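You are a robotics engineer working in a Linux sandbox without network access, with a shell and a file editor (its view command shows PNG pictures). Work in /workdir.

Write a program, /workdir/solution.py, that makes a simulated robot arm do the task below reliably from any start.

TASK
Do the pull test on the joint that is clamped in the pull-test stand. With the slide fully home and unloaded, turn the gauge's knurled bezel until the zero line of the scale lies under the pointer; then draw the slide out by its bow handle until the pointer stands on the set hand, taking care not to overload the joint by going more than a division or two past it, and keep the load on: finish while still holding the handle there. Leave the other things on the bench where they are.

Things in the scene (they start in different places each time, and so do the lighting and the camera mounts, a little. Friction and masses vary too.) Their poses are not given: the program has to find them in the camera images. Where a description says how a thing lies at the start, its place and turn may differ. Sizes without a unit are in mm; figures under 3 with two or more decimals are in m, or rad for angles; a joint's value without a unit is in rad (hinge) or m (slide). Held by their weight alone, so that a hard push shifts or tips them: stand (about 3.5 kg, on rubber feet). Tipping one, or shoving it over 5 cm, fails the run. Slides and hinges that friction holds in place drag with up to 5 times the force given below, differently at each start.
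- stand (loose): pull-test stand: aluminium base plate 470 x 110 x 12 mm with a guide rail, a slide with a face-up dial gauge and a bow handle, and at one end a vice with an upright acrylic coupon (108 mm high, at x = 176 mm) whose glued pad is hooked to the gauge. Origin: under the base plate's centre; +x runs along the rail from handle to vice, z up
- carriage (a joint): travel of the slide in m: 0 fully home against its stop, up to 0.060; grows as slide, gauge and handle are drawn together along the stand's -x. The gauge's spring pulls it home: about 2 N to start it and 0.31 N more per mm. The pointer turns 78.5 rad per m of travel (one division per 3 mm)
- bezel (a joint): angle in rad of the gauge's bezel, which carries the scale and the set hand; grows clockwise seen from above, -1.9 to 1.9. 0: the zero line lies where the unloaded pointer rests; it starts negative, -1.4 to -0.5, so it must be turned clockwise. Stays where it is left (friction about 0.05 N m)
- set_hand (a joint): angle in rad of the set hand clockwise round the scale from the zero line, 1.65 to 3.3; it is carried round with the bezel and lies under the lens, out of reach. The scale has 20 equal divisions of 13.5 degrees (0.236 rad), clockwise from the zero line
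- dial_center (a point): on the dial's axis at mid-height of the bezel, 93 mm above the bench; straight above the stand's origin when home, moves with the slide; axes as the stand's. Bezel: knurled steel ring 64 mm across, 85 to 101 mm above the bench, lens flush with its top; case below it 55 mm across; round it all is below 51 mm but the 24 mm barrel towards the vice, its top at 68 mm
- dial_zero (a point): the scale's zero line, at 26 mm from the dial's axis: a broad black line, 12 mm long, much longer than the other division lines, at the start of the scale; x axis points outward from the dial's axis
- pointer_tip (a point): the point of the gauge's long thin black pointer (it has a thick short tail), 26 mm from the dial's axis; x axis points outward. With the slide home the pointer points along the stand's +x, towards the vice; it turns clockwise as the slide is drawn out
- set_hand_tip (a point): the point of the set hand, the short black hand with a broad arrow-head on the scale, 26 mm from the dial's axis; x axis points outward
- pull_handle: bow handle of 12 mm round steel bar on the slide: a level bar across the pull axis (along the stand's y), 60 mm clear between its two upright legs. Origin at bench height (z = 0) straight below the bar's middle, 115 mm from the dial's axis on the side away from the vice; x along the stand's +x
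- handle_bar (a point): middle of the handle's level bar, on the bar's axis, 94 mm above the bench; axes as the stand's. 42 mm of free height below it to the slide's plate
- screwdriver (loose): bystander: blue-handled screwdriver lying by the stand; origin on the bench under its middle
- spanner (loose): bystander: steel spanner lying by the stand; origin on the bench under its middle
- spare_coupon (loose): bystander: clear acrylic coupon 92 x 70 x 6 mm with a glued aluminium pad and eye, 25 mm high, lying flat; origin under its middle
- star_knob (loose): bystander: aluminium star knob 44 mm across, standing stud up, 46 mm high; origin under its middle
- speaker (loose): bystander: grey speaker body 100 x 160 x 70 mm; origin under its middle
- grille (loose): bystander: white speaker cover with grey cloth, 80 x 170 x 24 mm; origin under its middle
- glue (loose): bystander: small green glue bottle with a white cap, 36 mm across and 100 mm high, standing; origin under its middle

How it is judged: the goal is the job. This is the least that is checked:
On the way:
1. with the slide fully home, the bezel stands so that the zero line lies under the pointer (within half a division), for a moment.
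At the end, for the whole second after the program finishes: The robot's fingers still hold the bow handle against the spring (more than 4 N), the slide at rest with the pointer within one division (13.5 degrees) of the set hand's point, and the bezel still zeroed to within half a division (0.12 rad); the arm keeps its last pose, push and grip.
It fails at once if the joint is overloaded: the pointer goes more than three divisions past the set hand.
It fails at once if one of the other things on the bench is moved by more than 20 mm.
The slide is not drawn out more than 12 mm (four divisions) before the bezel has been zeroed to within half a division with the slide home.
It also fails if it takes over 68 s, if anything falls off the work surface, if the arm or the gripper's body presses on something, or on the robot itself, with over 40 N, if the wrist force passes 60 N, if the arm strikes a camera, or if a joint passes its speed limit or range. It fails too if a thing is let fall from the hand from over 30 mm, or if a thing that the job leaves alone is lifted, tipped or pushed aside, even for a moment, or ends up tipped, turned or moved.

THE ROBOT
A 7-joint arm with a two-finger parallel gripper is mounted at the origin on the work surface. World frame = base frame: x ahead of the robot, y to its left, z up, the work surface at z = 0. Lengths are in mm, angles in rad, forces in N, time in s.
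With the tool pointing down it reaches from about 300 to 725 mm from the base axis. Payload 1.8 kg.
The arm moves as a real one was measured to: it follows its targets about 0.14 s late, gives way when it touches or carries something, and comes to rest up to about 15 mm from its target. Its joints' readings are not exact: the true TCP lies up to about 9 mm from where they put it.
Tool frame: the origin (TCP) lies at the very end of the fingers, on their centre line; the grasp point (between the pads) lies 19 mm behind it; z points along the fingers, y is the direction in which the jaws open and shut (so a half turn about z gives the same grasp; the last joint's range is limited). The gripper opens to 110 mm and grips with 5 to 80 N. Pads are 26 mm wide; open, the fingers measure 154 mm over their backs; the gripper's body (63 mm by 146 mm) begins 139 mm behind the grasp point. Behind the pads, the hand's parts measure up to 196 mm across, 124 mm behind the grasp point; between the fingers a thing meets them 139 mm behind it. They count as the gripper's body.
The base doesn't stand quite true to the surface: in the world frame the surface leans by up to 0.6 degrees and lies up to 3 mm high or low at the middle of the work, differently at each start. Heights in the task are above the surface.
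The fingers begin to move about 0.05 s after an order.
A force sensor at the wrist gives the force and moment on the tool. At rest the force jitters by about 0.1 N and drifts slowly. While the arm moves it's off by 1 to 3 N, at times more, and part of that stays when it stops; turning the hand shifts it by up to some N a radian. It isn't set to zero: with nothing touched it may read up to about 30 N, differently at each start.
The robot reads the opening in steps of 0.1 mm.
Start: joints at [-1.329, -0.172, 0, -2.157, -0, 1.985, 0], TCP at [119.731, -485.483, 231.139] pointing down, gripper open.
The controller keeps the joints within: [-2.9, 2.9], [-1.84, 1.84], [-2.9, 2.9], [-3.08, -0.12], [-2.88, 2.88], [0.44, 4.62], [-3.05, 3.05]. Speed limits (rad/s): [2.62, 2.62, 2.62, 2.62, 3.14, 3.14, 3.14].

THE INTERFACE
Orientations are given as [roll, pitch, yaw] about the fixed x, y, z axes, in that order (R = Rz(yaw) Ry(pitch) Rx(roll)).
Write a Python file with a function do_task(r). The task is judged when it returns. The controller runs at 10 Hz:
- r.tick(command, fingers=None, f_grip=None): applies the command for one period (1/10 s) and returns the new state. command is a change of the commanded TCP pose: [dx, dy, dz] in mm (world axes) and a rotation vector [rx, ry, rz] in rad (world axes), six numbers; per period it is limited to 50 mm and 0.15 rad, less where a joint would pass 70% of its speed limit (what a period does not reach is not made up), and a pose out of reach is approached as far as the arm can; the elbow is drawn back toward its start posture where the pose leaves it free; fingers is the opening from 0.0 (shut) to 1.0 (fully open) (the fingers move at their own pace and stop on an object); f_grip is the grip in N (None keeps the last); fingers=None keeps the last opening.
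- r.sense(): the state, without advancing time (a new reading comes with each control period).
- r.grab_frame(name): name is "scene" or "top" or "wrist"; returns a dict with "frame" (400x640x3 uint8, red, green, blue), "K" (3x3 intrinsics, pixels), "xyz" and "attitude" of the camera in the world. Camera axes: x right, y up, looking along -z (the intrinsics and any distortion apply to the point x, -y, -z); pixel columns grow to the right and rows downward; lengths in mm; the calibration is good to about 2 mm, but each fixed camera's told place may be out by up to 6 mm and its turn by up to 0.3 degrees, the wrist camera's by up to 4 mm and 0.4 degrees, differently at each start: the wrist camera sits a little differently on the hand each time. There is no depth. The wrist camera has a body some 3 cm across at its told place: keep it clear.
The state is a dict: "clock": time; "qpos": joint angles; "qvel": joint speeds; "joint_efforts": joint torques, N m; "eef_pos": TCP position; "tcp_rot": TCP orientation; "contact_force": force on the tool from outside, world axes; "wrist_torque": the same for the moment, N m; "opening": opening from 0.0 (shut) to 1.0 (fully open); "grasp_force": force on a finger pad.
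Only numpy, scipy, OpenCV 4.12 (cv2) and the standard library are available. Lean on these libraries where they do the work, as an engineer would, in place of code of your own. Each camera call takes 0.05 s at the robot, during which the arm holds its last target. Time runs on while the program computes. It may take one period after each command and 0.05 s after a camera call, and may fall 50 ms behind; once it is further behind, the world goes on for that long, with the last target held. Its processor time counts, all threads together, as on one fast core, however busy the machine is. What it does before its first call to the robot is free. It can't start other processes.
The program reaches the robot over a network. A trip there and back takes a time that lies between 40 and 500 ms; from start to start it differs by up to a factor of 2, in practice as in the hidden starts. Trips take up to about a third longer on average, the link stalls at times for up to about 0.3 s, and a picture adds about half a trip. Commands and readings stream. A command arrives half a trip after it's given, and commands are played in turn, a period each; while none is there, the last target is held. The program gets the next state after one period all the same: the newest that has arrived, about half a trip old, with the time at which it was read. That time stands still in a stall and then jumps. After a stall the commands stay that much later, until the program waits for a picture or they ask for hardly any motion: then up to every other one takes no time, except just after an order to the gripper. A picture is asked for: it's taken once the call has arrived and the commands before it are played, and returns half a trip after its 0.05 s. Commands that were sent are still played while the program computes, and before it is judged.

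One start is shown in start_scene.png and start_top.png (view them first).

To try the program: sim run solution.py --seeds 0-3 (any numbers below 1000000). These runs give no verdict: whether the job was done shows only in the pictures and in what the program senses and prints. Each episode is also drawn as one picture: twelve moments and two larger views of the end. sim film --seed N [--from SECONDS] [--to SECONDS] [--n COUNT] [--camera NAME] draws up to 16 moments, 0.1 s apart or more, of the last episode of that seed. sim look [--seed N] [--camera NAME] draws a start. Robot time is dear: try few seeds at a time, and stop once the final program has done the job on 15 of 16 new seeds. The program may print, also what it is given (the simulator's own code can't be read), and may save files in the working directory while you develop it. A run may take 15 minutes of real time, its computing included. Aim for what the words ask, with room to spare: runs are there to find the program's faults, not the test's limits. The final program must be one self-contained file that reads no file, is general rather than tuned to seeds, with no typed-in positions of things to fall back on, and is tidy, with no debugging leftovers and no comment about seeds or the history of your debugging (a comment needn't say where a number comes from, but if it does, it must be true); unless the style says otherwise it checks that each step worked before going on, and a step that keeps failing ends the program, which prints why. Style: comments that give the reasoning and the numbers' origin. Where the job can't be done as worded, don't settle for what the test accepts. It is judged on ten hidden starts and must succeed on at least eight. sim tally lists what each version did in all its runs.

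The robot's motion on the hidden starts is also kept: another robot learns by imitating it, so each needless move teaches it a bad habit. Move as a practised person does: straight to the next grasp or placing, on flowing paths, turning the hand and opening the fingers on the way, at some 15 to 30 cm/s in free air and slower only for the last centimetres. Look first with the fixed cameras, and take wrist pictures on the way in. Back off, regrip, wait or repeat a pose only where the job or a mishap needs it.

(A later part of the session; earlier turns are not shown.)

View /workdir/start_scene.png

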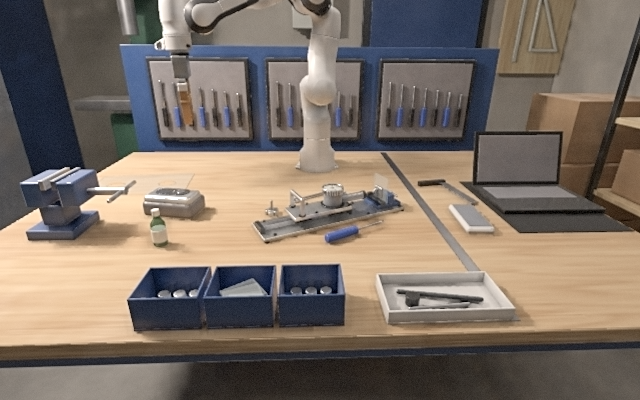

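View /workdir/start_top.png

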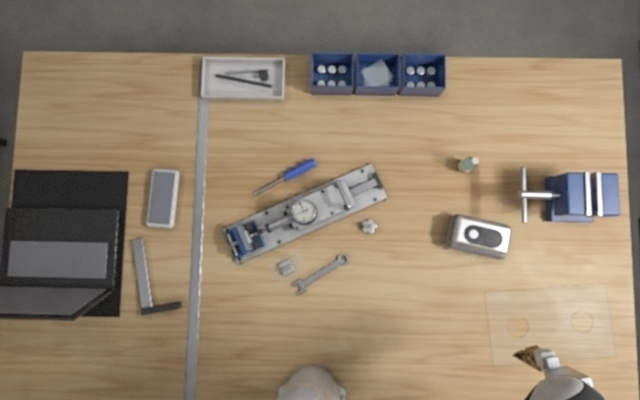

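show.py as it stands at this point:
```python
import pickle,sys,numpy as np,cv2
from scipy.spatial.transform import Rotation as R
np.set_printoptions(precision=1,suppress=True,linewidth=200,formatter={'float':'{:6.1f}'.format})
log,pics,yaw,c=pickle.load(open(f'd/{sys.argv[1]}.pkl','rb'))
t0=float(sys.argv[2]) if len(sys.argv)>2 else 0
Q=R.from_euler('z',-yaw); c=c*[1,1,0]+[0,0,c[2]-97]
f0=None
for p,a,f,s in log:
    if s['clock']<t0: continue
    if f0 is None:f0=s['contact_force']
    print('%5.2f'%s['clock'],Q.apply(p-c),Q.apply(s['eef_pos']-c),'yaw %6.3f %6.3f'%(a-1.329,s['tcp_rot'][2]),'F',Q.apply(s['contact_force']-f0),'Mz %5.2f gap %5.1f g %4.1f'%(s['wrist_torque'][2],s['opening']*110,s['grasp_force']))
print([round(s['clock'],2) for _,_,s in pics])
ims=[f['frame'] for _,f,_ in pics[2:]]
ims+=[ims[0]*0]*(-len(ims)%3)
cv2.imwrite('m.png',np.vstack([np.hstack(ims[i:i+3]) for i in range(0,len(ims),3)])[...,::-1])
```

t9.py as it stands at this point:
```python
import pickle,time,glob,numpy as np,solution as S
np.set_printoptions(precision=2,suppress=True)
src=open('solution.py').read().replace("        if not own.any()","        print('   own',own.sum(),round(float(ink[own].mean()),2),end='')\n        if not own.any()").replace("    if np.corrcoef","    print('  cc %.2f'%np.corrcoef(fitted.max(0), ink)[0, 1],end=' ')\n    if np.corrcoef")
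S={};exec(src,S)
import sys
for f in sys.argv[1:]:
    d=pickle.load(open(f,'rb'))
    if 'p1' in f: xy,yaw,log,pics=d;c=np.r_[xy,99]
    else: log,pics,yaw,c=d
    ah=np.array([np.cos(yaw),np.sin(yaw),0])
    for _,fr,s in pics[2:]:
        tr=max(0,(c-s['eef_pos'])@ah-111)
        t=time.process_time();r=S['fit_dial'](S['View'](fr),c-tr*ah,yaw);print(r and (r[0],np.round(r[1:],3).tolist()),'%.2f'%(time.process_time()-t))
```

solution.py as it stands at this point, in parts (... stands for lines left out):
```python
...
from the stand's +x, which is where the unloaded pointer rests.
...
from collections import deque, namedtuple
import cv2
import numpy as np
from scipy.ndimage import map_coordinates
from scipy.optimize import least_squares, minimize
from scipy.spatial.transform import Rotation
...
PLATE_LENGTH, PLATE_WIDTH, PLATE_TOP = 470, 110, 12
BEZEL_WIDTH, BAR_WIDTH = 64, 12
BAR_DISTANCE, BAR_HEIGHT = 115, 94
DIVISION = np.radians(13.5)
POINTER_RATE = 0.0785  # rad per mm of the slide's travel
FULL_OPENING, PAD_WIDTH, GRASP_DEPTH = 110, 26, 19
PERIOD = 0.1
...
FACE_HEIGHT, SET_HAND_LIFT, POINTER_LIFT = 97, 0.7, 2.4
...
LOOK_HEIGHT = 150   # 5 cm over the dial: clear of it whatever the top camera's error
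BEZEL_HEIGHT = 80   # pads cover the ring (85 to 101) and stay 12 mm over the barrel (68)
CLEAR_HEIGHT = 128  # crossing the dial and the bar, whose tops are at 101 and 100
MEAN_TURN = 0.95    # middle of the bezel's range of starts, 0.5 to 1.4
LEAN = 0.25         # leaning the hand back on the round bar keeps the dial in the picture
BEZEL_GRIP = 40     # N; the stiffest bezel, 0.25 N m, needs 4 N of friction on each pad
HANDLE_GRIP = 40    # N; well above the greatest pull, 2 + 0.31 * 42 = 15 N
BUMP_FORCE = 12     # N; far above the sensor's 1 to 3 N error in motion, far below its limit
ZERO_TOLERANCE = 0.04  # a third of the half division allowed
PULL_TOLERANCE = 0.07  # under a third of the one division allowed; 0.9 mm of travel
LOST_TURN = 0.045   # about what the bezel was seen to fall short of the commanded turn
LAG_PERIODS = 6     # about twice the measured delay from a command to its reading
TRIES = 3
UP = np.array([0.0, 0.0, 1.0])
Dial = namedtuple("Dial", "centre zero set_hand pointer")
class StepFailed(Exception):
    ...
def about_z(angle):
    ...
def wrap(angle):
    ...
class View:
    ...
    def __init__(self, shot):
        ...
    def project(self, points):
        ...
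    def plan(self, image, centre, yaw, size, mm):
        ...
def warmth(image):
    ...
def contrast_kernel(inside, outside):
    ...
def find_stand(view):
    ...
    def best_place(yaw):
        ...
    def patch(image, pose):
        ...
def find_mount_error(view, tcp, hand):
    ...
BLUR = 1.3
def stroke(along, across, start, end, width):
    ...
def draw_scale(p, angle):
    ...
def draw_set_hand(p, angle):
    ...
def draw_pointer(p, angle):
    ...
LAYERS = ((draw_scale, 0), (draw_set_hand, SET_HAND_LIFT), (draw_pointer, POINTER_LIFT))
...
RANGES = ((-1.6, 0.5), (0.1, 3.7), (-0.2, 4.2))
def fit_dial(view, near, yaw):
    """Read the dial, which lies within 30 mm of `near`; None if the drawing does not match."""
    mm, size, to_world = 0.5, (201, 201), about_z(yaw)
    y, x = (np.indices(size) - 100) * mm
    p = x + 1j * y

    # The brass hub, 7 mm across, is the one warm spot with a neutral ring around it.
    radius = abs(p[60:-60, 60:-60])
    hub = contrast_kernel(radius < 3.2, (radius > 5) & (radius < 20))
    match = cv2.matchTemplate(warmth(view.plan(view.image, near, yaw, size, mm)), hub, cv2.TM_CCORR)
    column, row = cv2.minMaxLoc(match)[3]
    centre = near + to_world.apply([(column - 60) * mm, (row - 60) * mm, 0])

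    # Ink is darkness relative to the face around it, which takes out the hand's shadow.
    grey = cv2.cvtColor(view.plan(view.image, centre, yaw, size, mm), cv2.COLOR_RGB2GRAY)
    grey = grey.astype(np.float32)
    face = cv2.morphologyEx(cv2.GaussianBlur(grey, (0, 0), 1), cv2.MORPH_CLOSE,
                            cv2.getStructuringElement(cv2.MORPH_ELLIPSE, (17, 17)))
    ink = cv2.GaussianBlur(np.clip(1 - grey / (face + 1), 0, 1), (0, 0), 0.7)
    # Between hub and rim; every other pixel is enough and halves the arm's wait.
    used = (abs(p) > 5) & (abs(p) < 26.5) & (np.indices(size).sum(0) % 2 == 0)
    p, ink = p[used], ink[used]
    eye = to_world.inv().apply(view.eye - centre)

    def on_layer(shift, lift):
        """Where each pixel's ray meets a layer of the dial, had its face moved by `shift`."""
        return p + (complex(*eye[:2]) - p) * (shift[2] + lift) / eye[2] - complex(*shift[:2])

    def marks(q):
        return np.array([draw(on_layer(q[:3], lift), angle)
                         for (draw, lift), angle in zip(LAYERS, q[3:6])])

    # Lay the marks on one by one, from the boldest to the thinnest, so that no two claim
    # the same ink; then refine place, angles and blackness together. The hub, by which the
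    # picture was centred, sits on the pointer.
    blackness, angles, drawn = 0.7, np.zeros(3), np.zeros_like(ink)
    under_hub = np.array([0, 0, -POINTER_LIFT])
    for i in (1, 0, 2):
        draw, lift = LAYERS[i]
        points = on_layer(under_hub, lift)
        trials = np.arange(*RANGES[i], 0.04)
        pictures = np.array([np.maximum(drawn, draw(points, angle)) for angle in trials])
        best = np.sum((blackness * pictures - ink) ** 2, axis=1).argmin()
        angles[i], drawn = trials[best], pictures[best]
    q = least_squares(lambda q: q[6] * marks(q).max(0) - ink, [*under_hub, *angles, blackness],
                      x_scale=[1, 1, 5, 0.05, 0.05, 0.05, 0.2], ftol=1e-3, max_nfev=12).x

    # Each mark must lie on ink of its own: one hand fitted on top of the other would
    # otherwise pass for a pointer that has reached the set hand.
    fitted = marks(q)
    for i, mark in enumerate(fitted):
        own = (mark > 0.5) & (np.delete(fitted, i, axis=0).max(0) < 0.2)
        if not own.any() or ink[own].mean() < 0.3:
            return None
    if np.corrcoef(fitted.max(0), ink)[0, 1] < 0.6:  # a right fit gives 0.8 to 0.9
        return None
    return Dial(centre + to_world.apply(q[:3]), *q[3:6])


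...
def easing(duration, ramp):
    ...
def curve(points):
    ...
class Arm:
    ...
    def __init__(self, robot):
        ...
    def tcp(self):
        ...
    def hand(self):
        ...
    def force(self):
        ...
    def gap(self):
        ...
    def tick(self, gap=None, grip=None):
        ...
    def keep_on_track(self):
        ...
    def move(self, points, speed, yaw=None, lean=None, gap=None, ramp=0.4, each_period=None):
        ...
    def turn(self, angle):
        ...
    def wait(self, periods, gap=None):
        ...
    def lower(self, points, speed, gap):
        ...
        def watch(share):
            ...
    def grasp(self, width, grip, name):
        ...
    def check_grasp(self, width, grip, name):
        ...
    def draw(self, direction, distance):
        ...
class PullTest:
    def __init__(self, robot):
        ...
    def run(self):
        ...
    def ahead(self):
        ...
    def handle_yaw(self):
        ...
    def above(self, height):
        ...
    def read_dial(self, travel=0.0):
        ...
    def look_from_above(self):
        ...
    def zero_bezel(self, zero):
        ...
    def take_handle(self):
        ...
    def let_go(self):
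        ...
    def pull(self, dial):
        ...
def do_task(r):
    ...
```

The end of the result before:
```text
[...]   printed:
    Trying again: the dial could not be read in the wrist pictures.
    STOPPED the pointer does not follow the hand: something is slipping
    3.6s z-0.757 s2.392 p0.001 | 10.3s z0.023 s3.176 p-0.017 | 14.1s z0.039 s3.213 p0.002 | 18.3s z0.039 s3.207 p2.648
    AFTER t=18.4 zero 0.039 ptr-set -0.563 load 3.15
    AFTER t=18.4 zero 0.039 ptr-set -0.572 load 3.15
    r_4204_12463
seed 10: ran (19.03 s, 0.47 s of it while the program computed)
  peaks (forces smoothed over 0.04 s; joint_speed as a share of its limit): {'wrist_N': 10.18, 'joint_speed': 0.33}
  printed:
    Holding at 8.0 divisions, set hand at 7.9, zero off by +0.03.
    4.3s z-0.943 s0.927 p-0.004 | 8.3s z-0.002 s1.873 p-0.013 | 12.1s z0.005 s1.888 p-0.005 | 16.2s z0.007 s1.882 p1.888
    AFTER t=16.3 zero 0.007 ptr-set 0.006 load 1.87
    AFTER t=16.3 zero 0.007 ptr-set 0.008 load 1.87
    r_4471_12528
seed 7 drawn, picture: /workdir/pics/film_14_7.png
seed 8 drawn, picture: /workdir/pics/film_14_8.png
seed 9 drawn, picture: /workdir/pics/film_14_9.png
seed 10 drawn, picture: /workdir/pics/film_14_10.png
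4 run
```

```bash
cd /workdir; python3 show.py r_3942_12259 10.5; cp m.png m7.png; python3 show.py r_4204_12463 13.8;python3 t9.py d/r_4204_12463.pkl d/r_3942_12259.pkl
```

View /workdir/m.png

```text
10.58 [-110.0   -2.1   76.2] [-112.0    0.9   74.7] yaw -0.307 -0.308 F [   0.0    0.0    0.0] Mz  0.04 gap   8.4 g 40.0
10.89 [-112.0   -2.1   76.2] [-112.0    0.9   74.7] yaw -0.307 -0.308 F [   0.1   -0.3   -0.4] Mz  0.02 gap   8.4 g 40.0
11.00 [-116.0   -2.1   76.2] [-112.1    0.9   74.7] yaw -0.307 -0.308 F [   1.4   -0.5   -0.7] Mz -0.00 gap   8.4 g 40.0
11.09 [-121.0   -2.1   76.2] [-112.1    0.9   74.7] yaw -0.307 -0.307 F [   2.5   -0.7   -1.0] Mz -0.02 gap   8.4 g 40.0
11.19 [-126.0   -2.1   76.2] [-112.4    0.8   74.7] yaw -0.307 -0.307 F [   4.4   -0.4   -0.9] Mz -0.05 gap   8.4 g 40.0
11.30 [-131.0   -2.1   76.2] [-114.2    0.9   74.7] yaw -0.307 -0.306 F [   4.6   -0.8   -1.0] Mz -0.09 gap   8.4 g 40.0
11.37 [-136.0   -2.1   76.2] [-116.1    0.9   74.7] yaw -0.307 -0.306 F [   5.7   -1.1   -1.7] Mz -0.12 gap   8.4 g 40.0
11.37 [-141.0   -2.1   76.2] [-116.1    0.9   74.7] yaw -0.307 -0.306 F [   5.7   -1.1   -1.7] Mz -0.12 gap   8.4 g 40.0
11.37 [-141.0   -2.1   76.2] [-116.1    0.9   74.7] yaw -0.307 -0.306 F [   5.7   -1.1   -1.7] Mz -0.12 gap   8.4 g 40.0
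11.69 [-141.0   -2.1   76.2] [-123.8    0.9   74.6] yaw -0.307 -0.307 F [   6.7   -2.0   -1.4] Mz -0.18 gap   8.4 g 40.0
11.80 [-145.0   -2.1   76.2] [-124.2    0.9   74.6] yaw -0.307 -0.306 F [   7.2   -2.6   -1.6] Mz -0.21 gap   8.4 g 40.0
11.90 [-148.8   -2.1   76.2] [-125.3    0.9   74.6] yaw -0.307 -0.306 F [   8.2   -2.1   -1.5] Mz -0.22 gap   8.4 g 40.0
11.93 [-152.6   -2.1   76.2] [-125.6    0.9   74.6] yaw -0.307 -0.306 F [   7.7   -3.0   -1.6] Mz -0.21 gap   8.4 g 40.0
12.10 [-156.2   -2.1   76.2] [-127.1    0.9   74.6] yaw -0.307 -0.306 F [   8.6   -3.0   -1.9] Mz -0.26 gap   8.4 g 40.0
12.20 [-159.7   -2.1   76.2] [-128.8    0.9   74.6] yaw -0.307 -0.306 F [   9.2   -3.5   -1.8] Mz -0.29 gap   8.4 g 40.0
12.30 [-162.9   -2.1   76.2] [-131.1    0.9   74.6] yaw -0.307 -0.306 F [   9.8   -3.8   -1.9] Mz -0.31 gap   8.4 g 40.0
12.40 [-165.8   -2.1   76.2] [-133.6    0.9   74.6] yaw -0.307 -0.306 F [  10.4   -3.7   -2.3] Mz -0.34 gap   8.4 g 40.0
12.50 [-168.4   -2.1   76.2] [-135.8    0.9   74.5] yaw -0.307 -0.306 F [  10.7   -3.5   -2.3] Mz -0.36 gap   8.4 g 40.0
12.60 [-170.7   -2.1   76.2] [-137.7    0.9   74.5] yaw -0.307 -0.306 F [  11.5   -4.6   -3.1] Mz -0.36 gap   8.4 g 40.0
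12.69 [-172.6   -2.1   76.2] [-139.3    1.0   74.5] yaw -0.307 -0.306 F [  12.3   -3.9   -2.4] Mz -0.39 gap   8.4 g 40.0
12.80 [-174.4   -2.1   76.2] [-141.1    1.0   74.5] yaw -0.307 -0.305 F [  12.6   -4.5   -2.6] Mz -0.41 gap   8.4 g 40.0
12.90 [-175.9   -2.1   76.2] [-142.6    1.0   74.5] yaw -0.307 -0.305 F [  13.3   -4.3   -2.5] Mz -0.42 gap   8.4 g 40.0
13.00 [-177.2   -2.1   76.2] [-143.9    1.0   74.5] yaw -0.307 -0.305 F [  13.5   -4.7   -2.8] Mz -0.43 gap   8.4 g 40.0
13.09 [-178.3   -2.1   76.2] [-144.8    1.0   74.5] yaw -0.307 -0.305 F [  13.5   -4.3   -2.5] Mz -0.44 gap   8.4 g 40.0
13.20 [-179.3   -2.1   76.2] [-145.8    1.0   74.4] yaw -0.307 -0.305 F [  13.7   -4.7   -2.9] Mz -0.45 gap   8.4 g 40.0
13.30 [-180.2   -2.1   76.2] [-146.6    1.0   74.4] yaw -0.307 -0.304 F [  14.2   -4.9   -3.0] Mz -0.45 gap   8.4 g 40.0
13.40 [-180.9   -2.1   76.2] [-147.3    1.0   74.4] yaw -0.307 -0.304 F [  13.9   -4.4   -3.0] Mz -0.45 gap   8.4 g 40.0
13.50 [-181.5   -2.1   76.2] [-147.9    1.1   74.4] yaw -0.307 -0.304 F [  14.6   -4.7   -2.9] Mz -0.47 gap   8.4 g 40.0
13.60 [-182.1   -2.1   76.2] [-148.4    1.1   74.4] yaw -0.307 -0.304 F [  14.5   -4.8   -3.0] Mz -0.47 gap   8.4 g 40.0
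13.70 [-182.6   -2.1   76.2] [-148.8    1.1   74.4] yaw -0.307 -0.304 F [  14.7   -4.7   -3.1] Mz -0.48 gap   8.4 g 40.0
13.80 [-183.1   -2.1   76.2] [-149.2    1.1   74.4] yaw -0.307 -0.304 F [  14.9   -4.8   -2.8] Mz -0.48 gap   8.4 g 40.0
13.90 [-183.6   -2.1   76.2] [-149.5    1.1   74.4] yaw -0.307 -0.304 F [  14.8   -4.5   -3.3] Mz -0.47 gap   8.4 g 40.0
13.99 [-184.1   -2.1   76.2] [-149.8    1.1   74.4] yaw -0.307 -0.304 F [  15.0   -4.7   -3.2] Mz -0.48 gap   8.4 g 40.0
14.08 [-184.6   -2.1   76.2] [-150.1    1.1   74.4] yaw -0.307 -0.303 F [  15.1   -4.7   -3.1] Mz -0.48 gap   8.4 g 40.0
14.19 [-185.1   -2.1   76.2] [-150.4    1.1   74.4] yaw -0.307 -0.303 F [  15.0   -4.7   -2.8] Mz -0.49 gap   8.4 g 40.0
14.30 [-185.6   -2.1   76.2] [-150.6    1.1   74.4] yaw -0.307 -0.303 F [  15.1   -4.7   -3.1] Mz -0.49 gap   8.4 g 40.0
14.40 [-186.1   -2.1   76.2] [-150.9    1.1   74.4] yaw -0.307 -0.303 F [  15.4   -4.9   -3.0] Mz -0.49 gap   8.4 g 40.0
14.50 [-186.6   -2.1   76.2] [-151.2    1.1   74.4] yaw -0.307 -0.303 F [  15.1   -4.7   -3.2] Mz -0.50 gap   8.4 g 40.0
14.59 [-187.1   -2.1   76.2] [-151.5    1.1   74.4] yaw -0.307 -0.303 F [  15.6   -4.8   -3.1] Mz -0.50 gap   8.4 g 40.0
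14.69 [-187.6   -2.1   76.2] [-151.7    1.1   74.4] yaw -0.307 -0.303 F [  15.3   -4.6   -3.1] Mz -0.49 gap   8.4 g 40.0
14.80 [-187.6   -2.1   76.2] [-152.0    1.1   74.4] yaw -0.307 -0.303 F [  15.7   -4.7   -2.9] Mz -0.50 gap   8.4 g 40.0
14.89 [-187.6   -2.1   76.2] [-152.3    1.1   74.4] yaw -0.307 -0.303 F [  15.7   -4.8   -2.9] Mz -0.51 gap   8.4 g 40.0
15.61 [-187.6   -2.1   76.2] [-155.0    2.0   74.3] yaw -0.307 -0.304 F [  14.4   -3.8   -2.2] Mz -0.44 gap   8.4 g 40.0
15.72 [-187.6   -2.1   76.2] [-154.9    2.0   74.3] yaw -0.307 -0.304 F [  14.3   -3.8   -2.0] Mz -0.43 gap   8.4 g 40.0
15.81 [-187.6   -2.1   76.2] [-155.0    2.0   74.3] yaw -0.307 -0.304 F [  14.5   -4.0   -2.1] Mz -0.43 gap   8.4 g 40.0
15.91 [-187.6   -2.1   76.2] [-155.0    2.1   74.3] yaw -0.307 -0.303 F [  14.6   -3.9   -2.0] Mz -0.44 gap   8.4 g 40.0
16.02 [-187.6   -2.1   76.2] [-155.0    2.0   74.3] yaw -0.307 -0.303 F [  14.6   -3.7   -2.0] Mz -0.45 gap   8.4 g 40.0
16.11 [-187.6   -2.1   76.2] [-155.0    2.0   74.3] yaw -0.307 -0.303 F [  14.9   -3.9   -2.0] Mz -0.46 gap   8.4 g 40.0
16.22 [-187.6   -2.1   76.2] [-155.0    2.1   74.3] yaw -0.307 -0.303 F [  14.6   -3.9   -2.2] Mz -0.46 gap   8.4 g 40.0
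16.31 [-187.6   -2.1   76.2] [-155.0    2.1   74.3] yaw -0.307 -0.303 F [  14.8   -4.0   -2.2] Mz -0.46 gap   8.4 g 40.0
16.42 [-187.6   -2.1   76.2] [-155.0    2.1   74.3] yaw -0.307 -0.303 F [  14.7   -3.9   -2.0] Mz -0.46 gap   8.4 g 40.0
[0.11, 0.26, 3.63, 7.23, 10.75, 15.22, 15.46, 16.57]
13.80 [-108.6   -2.3   77.5] [-109.7   -1.8   73.2] yaw  0.272  0.279 F [   0.0    0.0    0.0] Mz  0.02 gap   8.5 g 39.9
14.21 [-110.6   -2.3   77.5] [-109.6   -1.9   73.2] yaw  0.272  0.277 F [  -0.9   -0.5   -1.3] Mz -0.02 gap   8.5 g 39.9
14.32 [-114.6   -2.3   77.5] [-109.6   -1.8   73.2] yaw  0.272  0.277 F [  -0.5   -0.8   -1.5] Mz -0.03 gap   8.5 g 39.9
14.42 [-119.6   -2.3   77.5] [-109.7   -1.8   73.2] yaw  0.272  0.276 F [   0.1   -1.3   -2.0] Mz -0.06 gap   8.5 g 39.9
14.53 [-124.6   -2.3   77.5] [-109.8   -1.8   73.3] yaw  0.272  0.276 F [   1.1   -2.3   -2.5] Mz -0.15 gap   8.5 g 39.9
14.62 [-129.6   -2.3   77.5] [-109.9   -1.7   73.3] yaw  0.272  0.275 F [   1.6   -3.4   -2.4] Mz -0.24 gap   8.5 g 39.9
14.72 [-134.6   -2.3   77.5] [-110.8   -1.7   73.3] yaw  0.272  0.273 F [   3.0   -2.8   -2.0] Mz -0.18 gap   8.5 g 39.9
14.82 [-139.6   -2.3   77.5] [-113.3   -1.8   73.3] yaw  0.272  0.270 F [   3.5   -2.4   -1.2] Mz -0.14 gap   8.5 g 39.9
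14.93 [-144.6   -2.3   77.5] [-116.5   -1.7   73.3] yaw  0.272  0.265 F [   4.2   -3.3   -1.6] Mz -0.12 gap   8.4 g 39.9
15.03 [-149.4   -2.3   77.5] [-119.1   -1.7   73.3] yaw  0.272  0.262 F [   5.5   -3.4   -1.6] Mz -0.07 gap   8.4 g 39.9
15.12 [-153.7   -2.3   77.5] [-121.0   -1.6   73.4] yaw  0.272  0.260 F [   6.1   -2.5   -1.3] Mz -0.04 gap   8.4 g 39.9
15.23 [-157.8   -2.3   77.5] [-123.7   -1.6   73.4] yaw  0.272  0.259 F [   6.7   -2.0   -1.3] Mz -0.02 gap   8.4 g 40.0
15.32 [-161.5   -2.3   77.5] [-125.8   -1.5   73.4] yaw  0.272  0.259 F [   7.0   -2.1   -1.6] Mz -0.02 gap   8.4 g 40.0
15.42 [-165.0   -2.3   77.5] [-127.8   -1.5   73.5] yaw  0.272  0.259 F [   7.7   -1.9   -1.4] Mz -0.02 gap   8.4 g 40.0
15.53 [-168.1   -2.3   77.5] [-130.1   -1.4   73.5] yaw  0.272  0.260 F [   8.5   -1.9   -0.9] Mz -0.01 gap   8.4 g 40.0
15.61 [-170.9   -2.3   77.5] [-131.4   -1.4   73.5] yaw  0.272  0.260 F [   8.9   -1.7   -0.6] Mz -0.01 gap   8.4 g 40.0
15.72 [-173.6   -2.3   77.5] [-133.2   -1.3   73.5] yaw  0.272  0.260 F [   9.3   -1.7   -0.5] Mz -0.02 gap   8.4 g 40.0
15.83 [-176.0   -2.3   77.5] [-134.8   -1.3   73.6] yaw  0.272  0.260 F [   9.9   -1.3   -0.4] Mz -0.00 gap   8.4 g 40.0
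15.93 [-178.1   -2.3   77.5] [-135.9   -1.2   73.6] yaw  0.272  0.260 F [  10.2   -1.6   -0.6] Mz -0.00 gap   8.4 g 40.0
16.03 [-180.1   -2.3   77.5] [-137.2   -1.2   73.6] yaw  0.272  0.260 F [  10.4   -0.9   -0.7] Mz  0.01 gap   8.4 g 40.0
16.12 [-182.0   -2.3   77.5] [-138.1   -1.2   73.6] yaw  0.272  0.260 F [  11.2   -1.3   -1.0] Mz  0.01 gap   8.4 g 40.0
16.23 [-183.7   -2.3   77.5] [-139.2   -1.2   73.7] yaw  0.272  0.260 F [  11.1   -1.3   -1.1] Mz  0.01 gap   8.4 g 40.0
16.33 [-185.2   -2.3   77.5] [-140.0   -1.1   73.7] yaw  0.272  0.260 F [  11.5   -1.2   -0.5] Mz  0.02 gap   8.4 g 40.0
16.43 [-186.7   -2.3   77.5] [-140.8   -1.1   73.7] yaw  0.272  0.260 F [  12.0   -0.8   -0.5] Mz  0.02 gap   8.4 g 40.0
16.53 [-188.0   -2.3   77.5] [-141.5   -1.1   73.7] yaw  0.272  0.260 F [  11.9   -0.8   -0.7] Mz  0.03 gap   8.4 g 40.0
16.62 [-189.2   -2.3   77.5] [-142.1   -1.1   73.7] yaw  0.272  0.260 F [  11.9   -0.8   -0.3] Mz  0.03 gap   8.4 g 40.0
16.73 [-190.4   -2.3   77.5] [-142.7   -1.1   73.7] yaw  0.272  0.259 F [  12.4   -0.4   -0.7] Mz  0.05 gap   8.4 g 40.0
16.83 [-191.4   -2.3   77.5] [-143.3   -1.1   73.8] yaw  0.272  0.259 F [  12.4   -0.7   -0.5] Mz  0.04 gap   8.4 g 40.0
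16.93 [-192.4   -2.3   77.5] [-143.7   -1.1   73.8] yaw  0.272  0.259 F [  12.5   -0.4   -0.8] Mz  0.05 gap   8.4 g 40.0
17.03 [-193.3   -2.3   77.5] [-144.2   -1.1   73.8] yaw  0.272  0.259 F [  12.7   -0.5   -0.8] Mz  0.06 gap   8.4 g 40.0
17.09 [-194.2   -2.3   77.5] [-144.5   -1.1   73.8] yaw  0.272  0.259 F [  12.5   -0.3   -0.7] Mz  0.07 gap   8.4 g 40.0
17.23 [-195.0   -2.3   77.5] [-145.0   -1.1   73.8] yaw  0.272  0.259 F [  12.8   -0.2   -0.9] Mz  0.07 gap   8.4 g 40.0
17.33 [-195.7   -2.3   77.5] [-145.4   -1.1   73.8] yaw  0.272  0.259 F [  13.1   -0.3   -0.7] Mz  0.08 gap   8.4 g 40.0
17.43 [-196.4   -2.3   77.5] [-145.8   -1.0   73.8] yaw  0.272  0.259 F [  13.0   -0.0   -0.4] Mz  0.07 gap   8.4 g 40.0
17.51 [-197.0   -2.3   77.5] [-146.1   -1.0   73.9] yaw  0.272  0.259 F [  13.3   -0.1   -0.4] Mz  0.07 gap   8.4 g 40.0
17.63 [-197.6   -2.3   77.5] [-146.6   -1.0   73.8] yaw  0.272  0.259 F [  13.3   -0.4   -0.3] Mz  0.07 gap   8.4 g 40.0
17.73 [-198.1   -2.3   77.5] [-146.9   -1.0   73.9] yaw  0.272  0.259 F [  13.4   -0.3   -0.3] Mz  0.07 gap   8.4 g 40.0
17.82 [-198.6   -2.3   77.5] [-147.9   -1.1   73.9] yaw  0.272  0.259 F [  12.4   -0.6   -1.2] Mz  0.02 gap   8.4 g 40.0
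17.93 [-199.1   -2.3   77.5] [-150.1   -1.3   73.9] yaw  0.272  0.259 F [  11.6   -0.6   -1.2] Mz  0.03 gap   8.4 g 40.0
18.01 [-199.1   -2.3   77.5] [-152.0   -1.4   73.9] yaw  0.272  0.258 F [  10.9   -0.9   -1.1] Mz  0.02 gap   8.4 g 40.0
18.12 [-199.1   -2.3   77.5] [-154.2   -1.5   73.9] yaw  0.272  0.258 F [  10.9   -0.5   -0.8] Mz  0.04 gap   8.4 g 40.0
18.74 [-199.1   -2.3   77.5] [-155.0   -1.5   73.9] yaw  0.272  0.259 F [  11.6   -0.5   -0.5] Mz  0.05 gap   8.4 g 40.0
18.85 [-199.1   -2.3   77.5] [-155.0   -1.5   73.9] yaw  0.272  0.259 F [  11.4   -0.7   -0.6] Mz  0.04 gap   8.4 g 40.0
18.95 [-199.1   -2.3   77.5] [-155.0   -1.5   73.9] yaw  0.272  0.259 F [  11.6   -0.8   -0.6] Mz  0.03 gap   8.4 g 40.0
19.04 [-199.1   -2.3   77.5] [-155.0   -1.5   73.9] yaw  0.272  0.259 F [  11.4   -0.6   -0.9] Mz  0.04 gap   8.4 g 40.0
19.15 [-199.1   -2.3   77.5] [-155.0   -1.5   73.9] yaw  0.272  0.259 F [  11.5   -0.6   -0.6] Mz  0.03 gap   8.4 g 40.0
19.23 [-199.1   -2.3   77.5] [-155.0   -1.5   73.9] yaw  0.272  0.260 F [  11.4   -0.7   -0.7] Mz  0.02 gap   8.4 g 40.0
19.35 [-199.1   -2.3   77.5] [-154.9   -1.5   73.9] yaw  0.272  0.260 F [  11.4   -0.7   -0.8] Mz  0.01 gap   8.4 g 40.0
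19.45 [-199.1   -2.3   77.5] [-154.9   -1.5   73.9] yaw  0.272  0.260 F [  11.5   -0.9   -0.6] Mz  0.02 gap   8.4 g 40.0
19.53 [-199.1   -2.3   77.5] [-154.9   -1.5   73.9] yaw  0.272  0.260 F [  11.5   -0.9   -0.9] Mz  0.01 gap   8.4 g 40.0
[0.13, 0.32, 3.6, 6.97, 7.22, 7.47, 10.34, 14.08, 18.34, 18.59, 19.76]
   own 83 0.42   own 120 0.4   own 93 0.45  cc 0.77 (array([507.48, -80.  , 100.79]), [-0.744, 2.412, 0.018]) 0.09
   own 65 0.5   own 89 0.31   own 56 0.44  cc 0.79 (array([504.94, -81.03,  99.63]), [0.032, 3.19, -0.001]) 0.11
   own 27 0.38   own 36 0.17None 0.15
   own 27 0.38   own 35 0.17None 0.15
   own 52 0.44   own 89 0.37   own 53 0.41  cc 0.78 (array([507.37, -80.17,  99.64]), [0.038, 3.197, -0.0]) 0.11
   own 67 0.54   own 91 0.51   own 50 0.5  cc 0.84 (array([506.12, -83.26, 101.27]), [0.038, 3.209, 0.003]) 0.12
   own 80 0.48   own 113 0.49   own 101 0.47  cc 0.86 (array([ 517.96, -128.53,  100.8 ]), [0.04, 3.205, 2.647]) 0.11
   own 80 0.48   own 113 0.49   own 100 0.47  cc 0.86 (array([ 518.01, -128.56,  100.87]), [0.039, 3.206, 2.643]) 0.10
   own 79 0.48   own 113 0.49   own 101 0.46  cc 0.85 (array([ 517.99, -128.47,  100.9 ]), [0.039, 3.205, 2.634]) 0.11
   own 76 0.52   own 117 0.53   own 107 0.5  cc 0.87 (array([452.27,  23.78, 104.13]), [-1.157, 1.94, -0.002]) 0.11
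   own 68 0.56   own 90 0.47   own 53 0.5  cc 0.87 (array([452.22,  25.37, 102.97]), [0.026, 3.133, -0.01]) 0.13
   own 62 0.56   own 96 0.59   own 48 0.57  cc 0.94 (array([451.74,  19.  , 106.15]), [0.029, 3.133, 0.0]) 0.11
   own 80 0.53   own 46 0.59   own 55 0.6  cc 0.92 (array([438.52, -19.65, 104.08]), [0.033, 3.139, 3.061]) 0.11
   own 81 0.53   own 67 0.6   own 59 0.59  cc 0.91 (array([437.68, -21.1 , 104.13]), [0.035, 3.137, 3.031]) 0.11
   own 78 0.54   own 65 0.64   own 63 0.59  cc 0.92 (array([437.72, -21.28, 104.42]), [0.034, 3.132, 3.016]) 0.13
```

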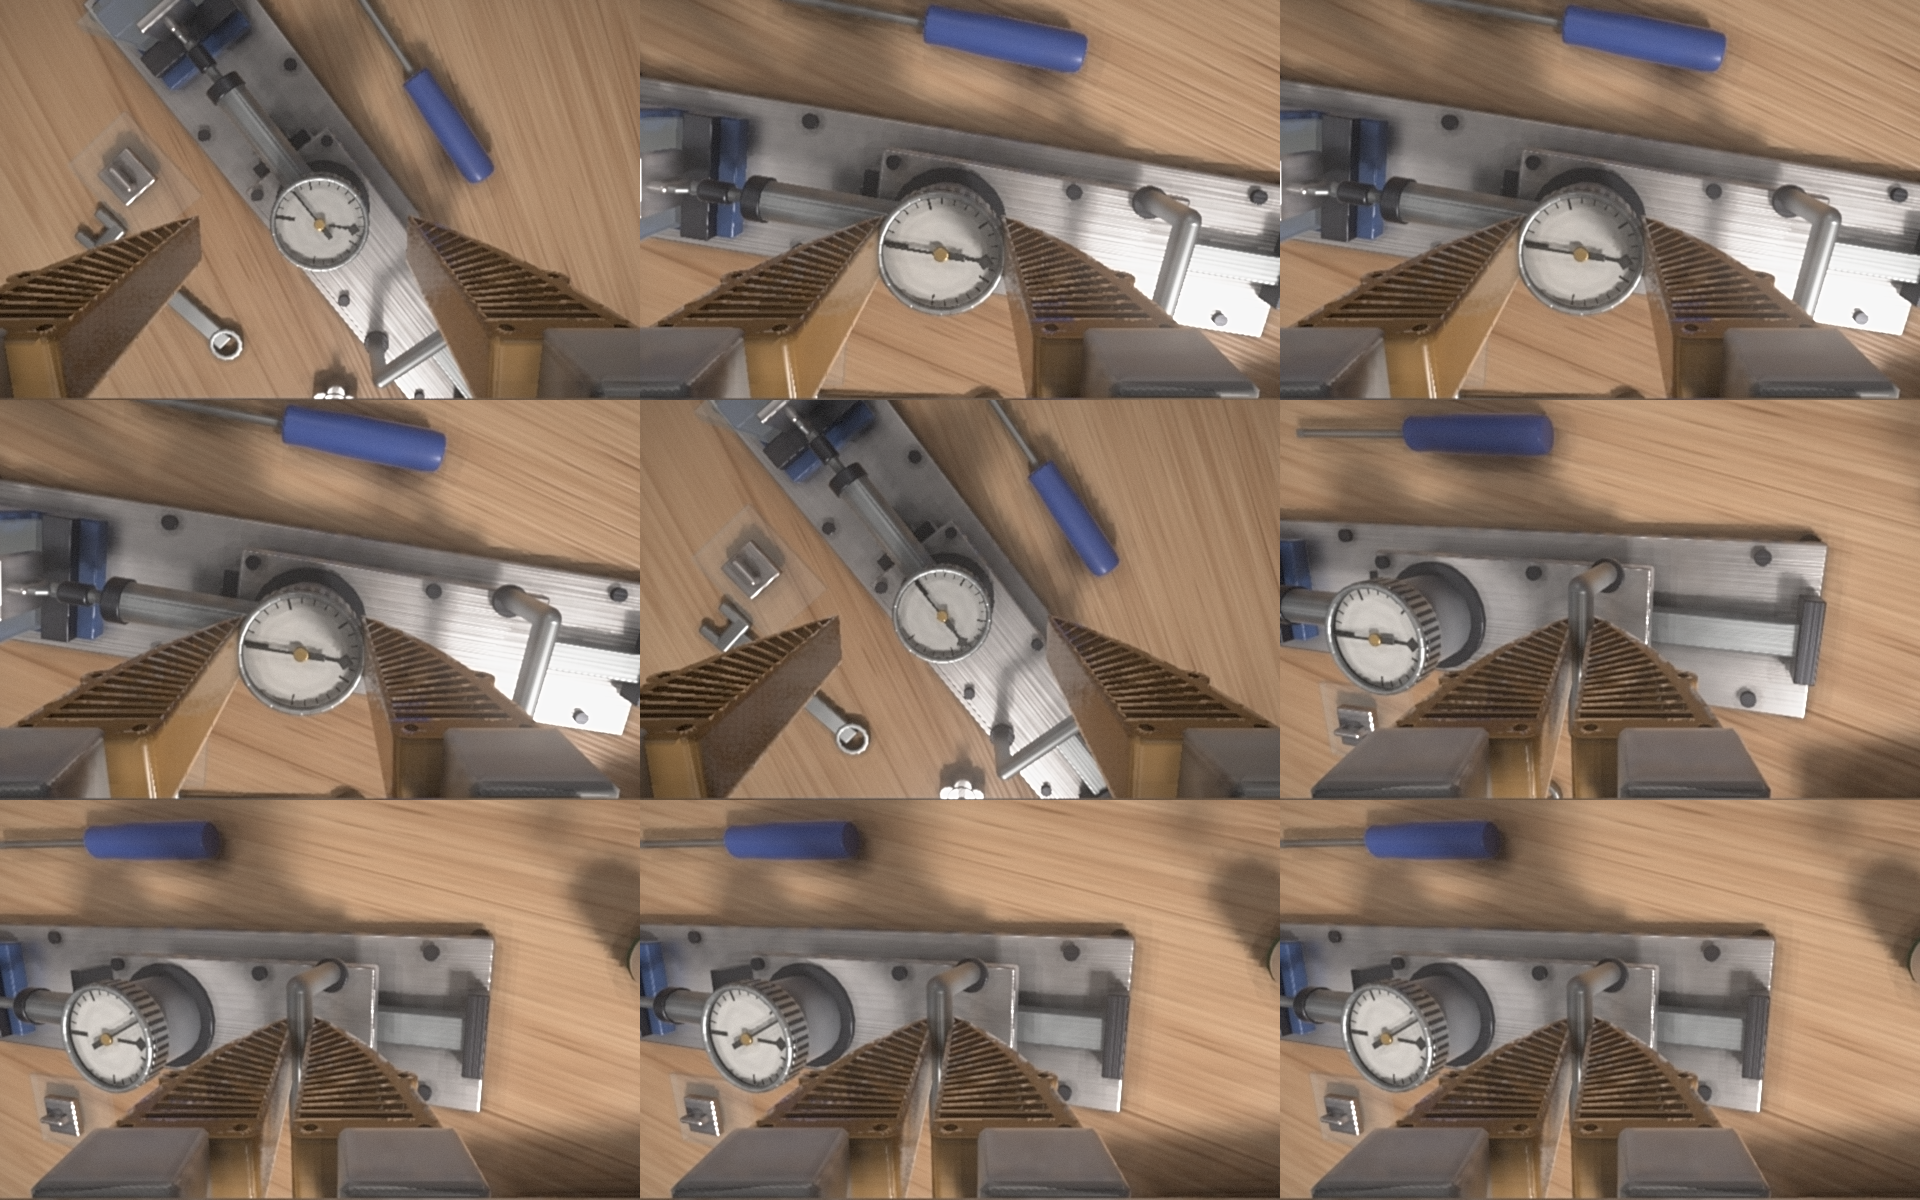

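```bash
cd /workdir; cat > t11.py <<'E'
import pickle,numpy as np,cv2,sys
src=open('solution.py').read().replace("    # Between hub and rim","    DBG[:]=[grey,face,ink]\n    # Between hub and rim")
S={'DBG':[]};exec(src,S)
log,pics,yaw,c=pickle.load(open('d/r_4204_12463.pkl','rb'))
o=[]
for i in (2,3,4,6,7):
    S['fit_dial'](S['View'](pics[i][1]),c,yaw); g,f,k=S['DBG']
    o.append(cv2.resize(np.vstack([x[30:-30,30:-30][::-1] for x in (g,f,k*300)]),None,fx=2.6,fy=2.6,interpolation=cv2.INTER_CUBIC))
cv2.imwrite('m.png',np.hstack(o).clip(0,255).astype('u1'))
E
python3 t11.py
```

View /workdir/m.png

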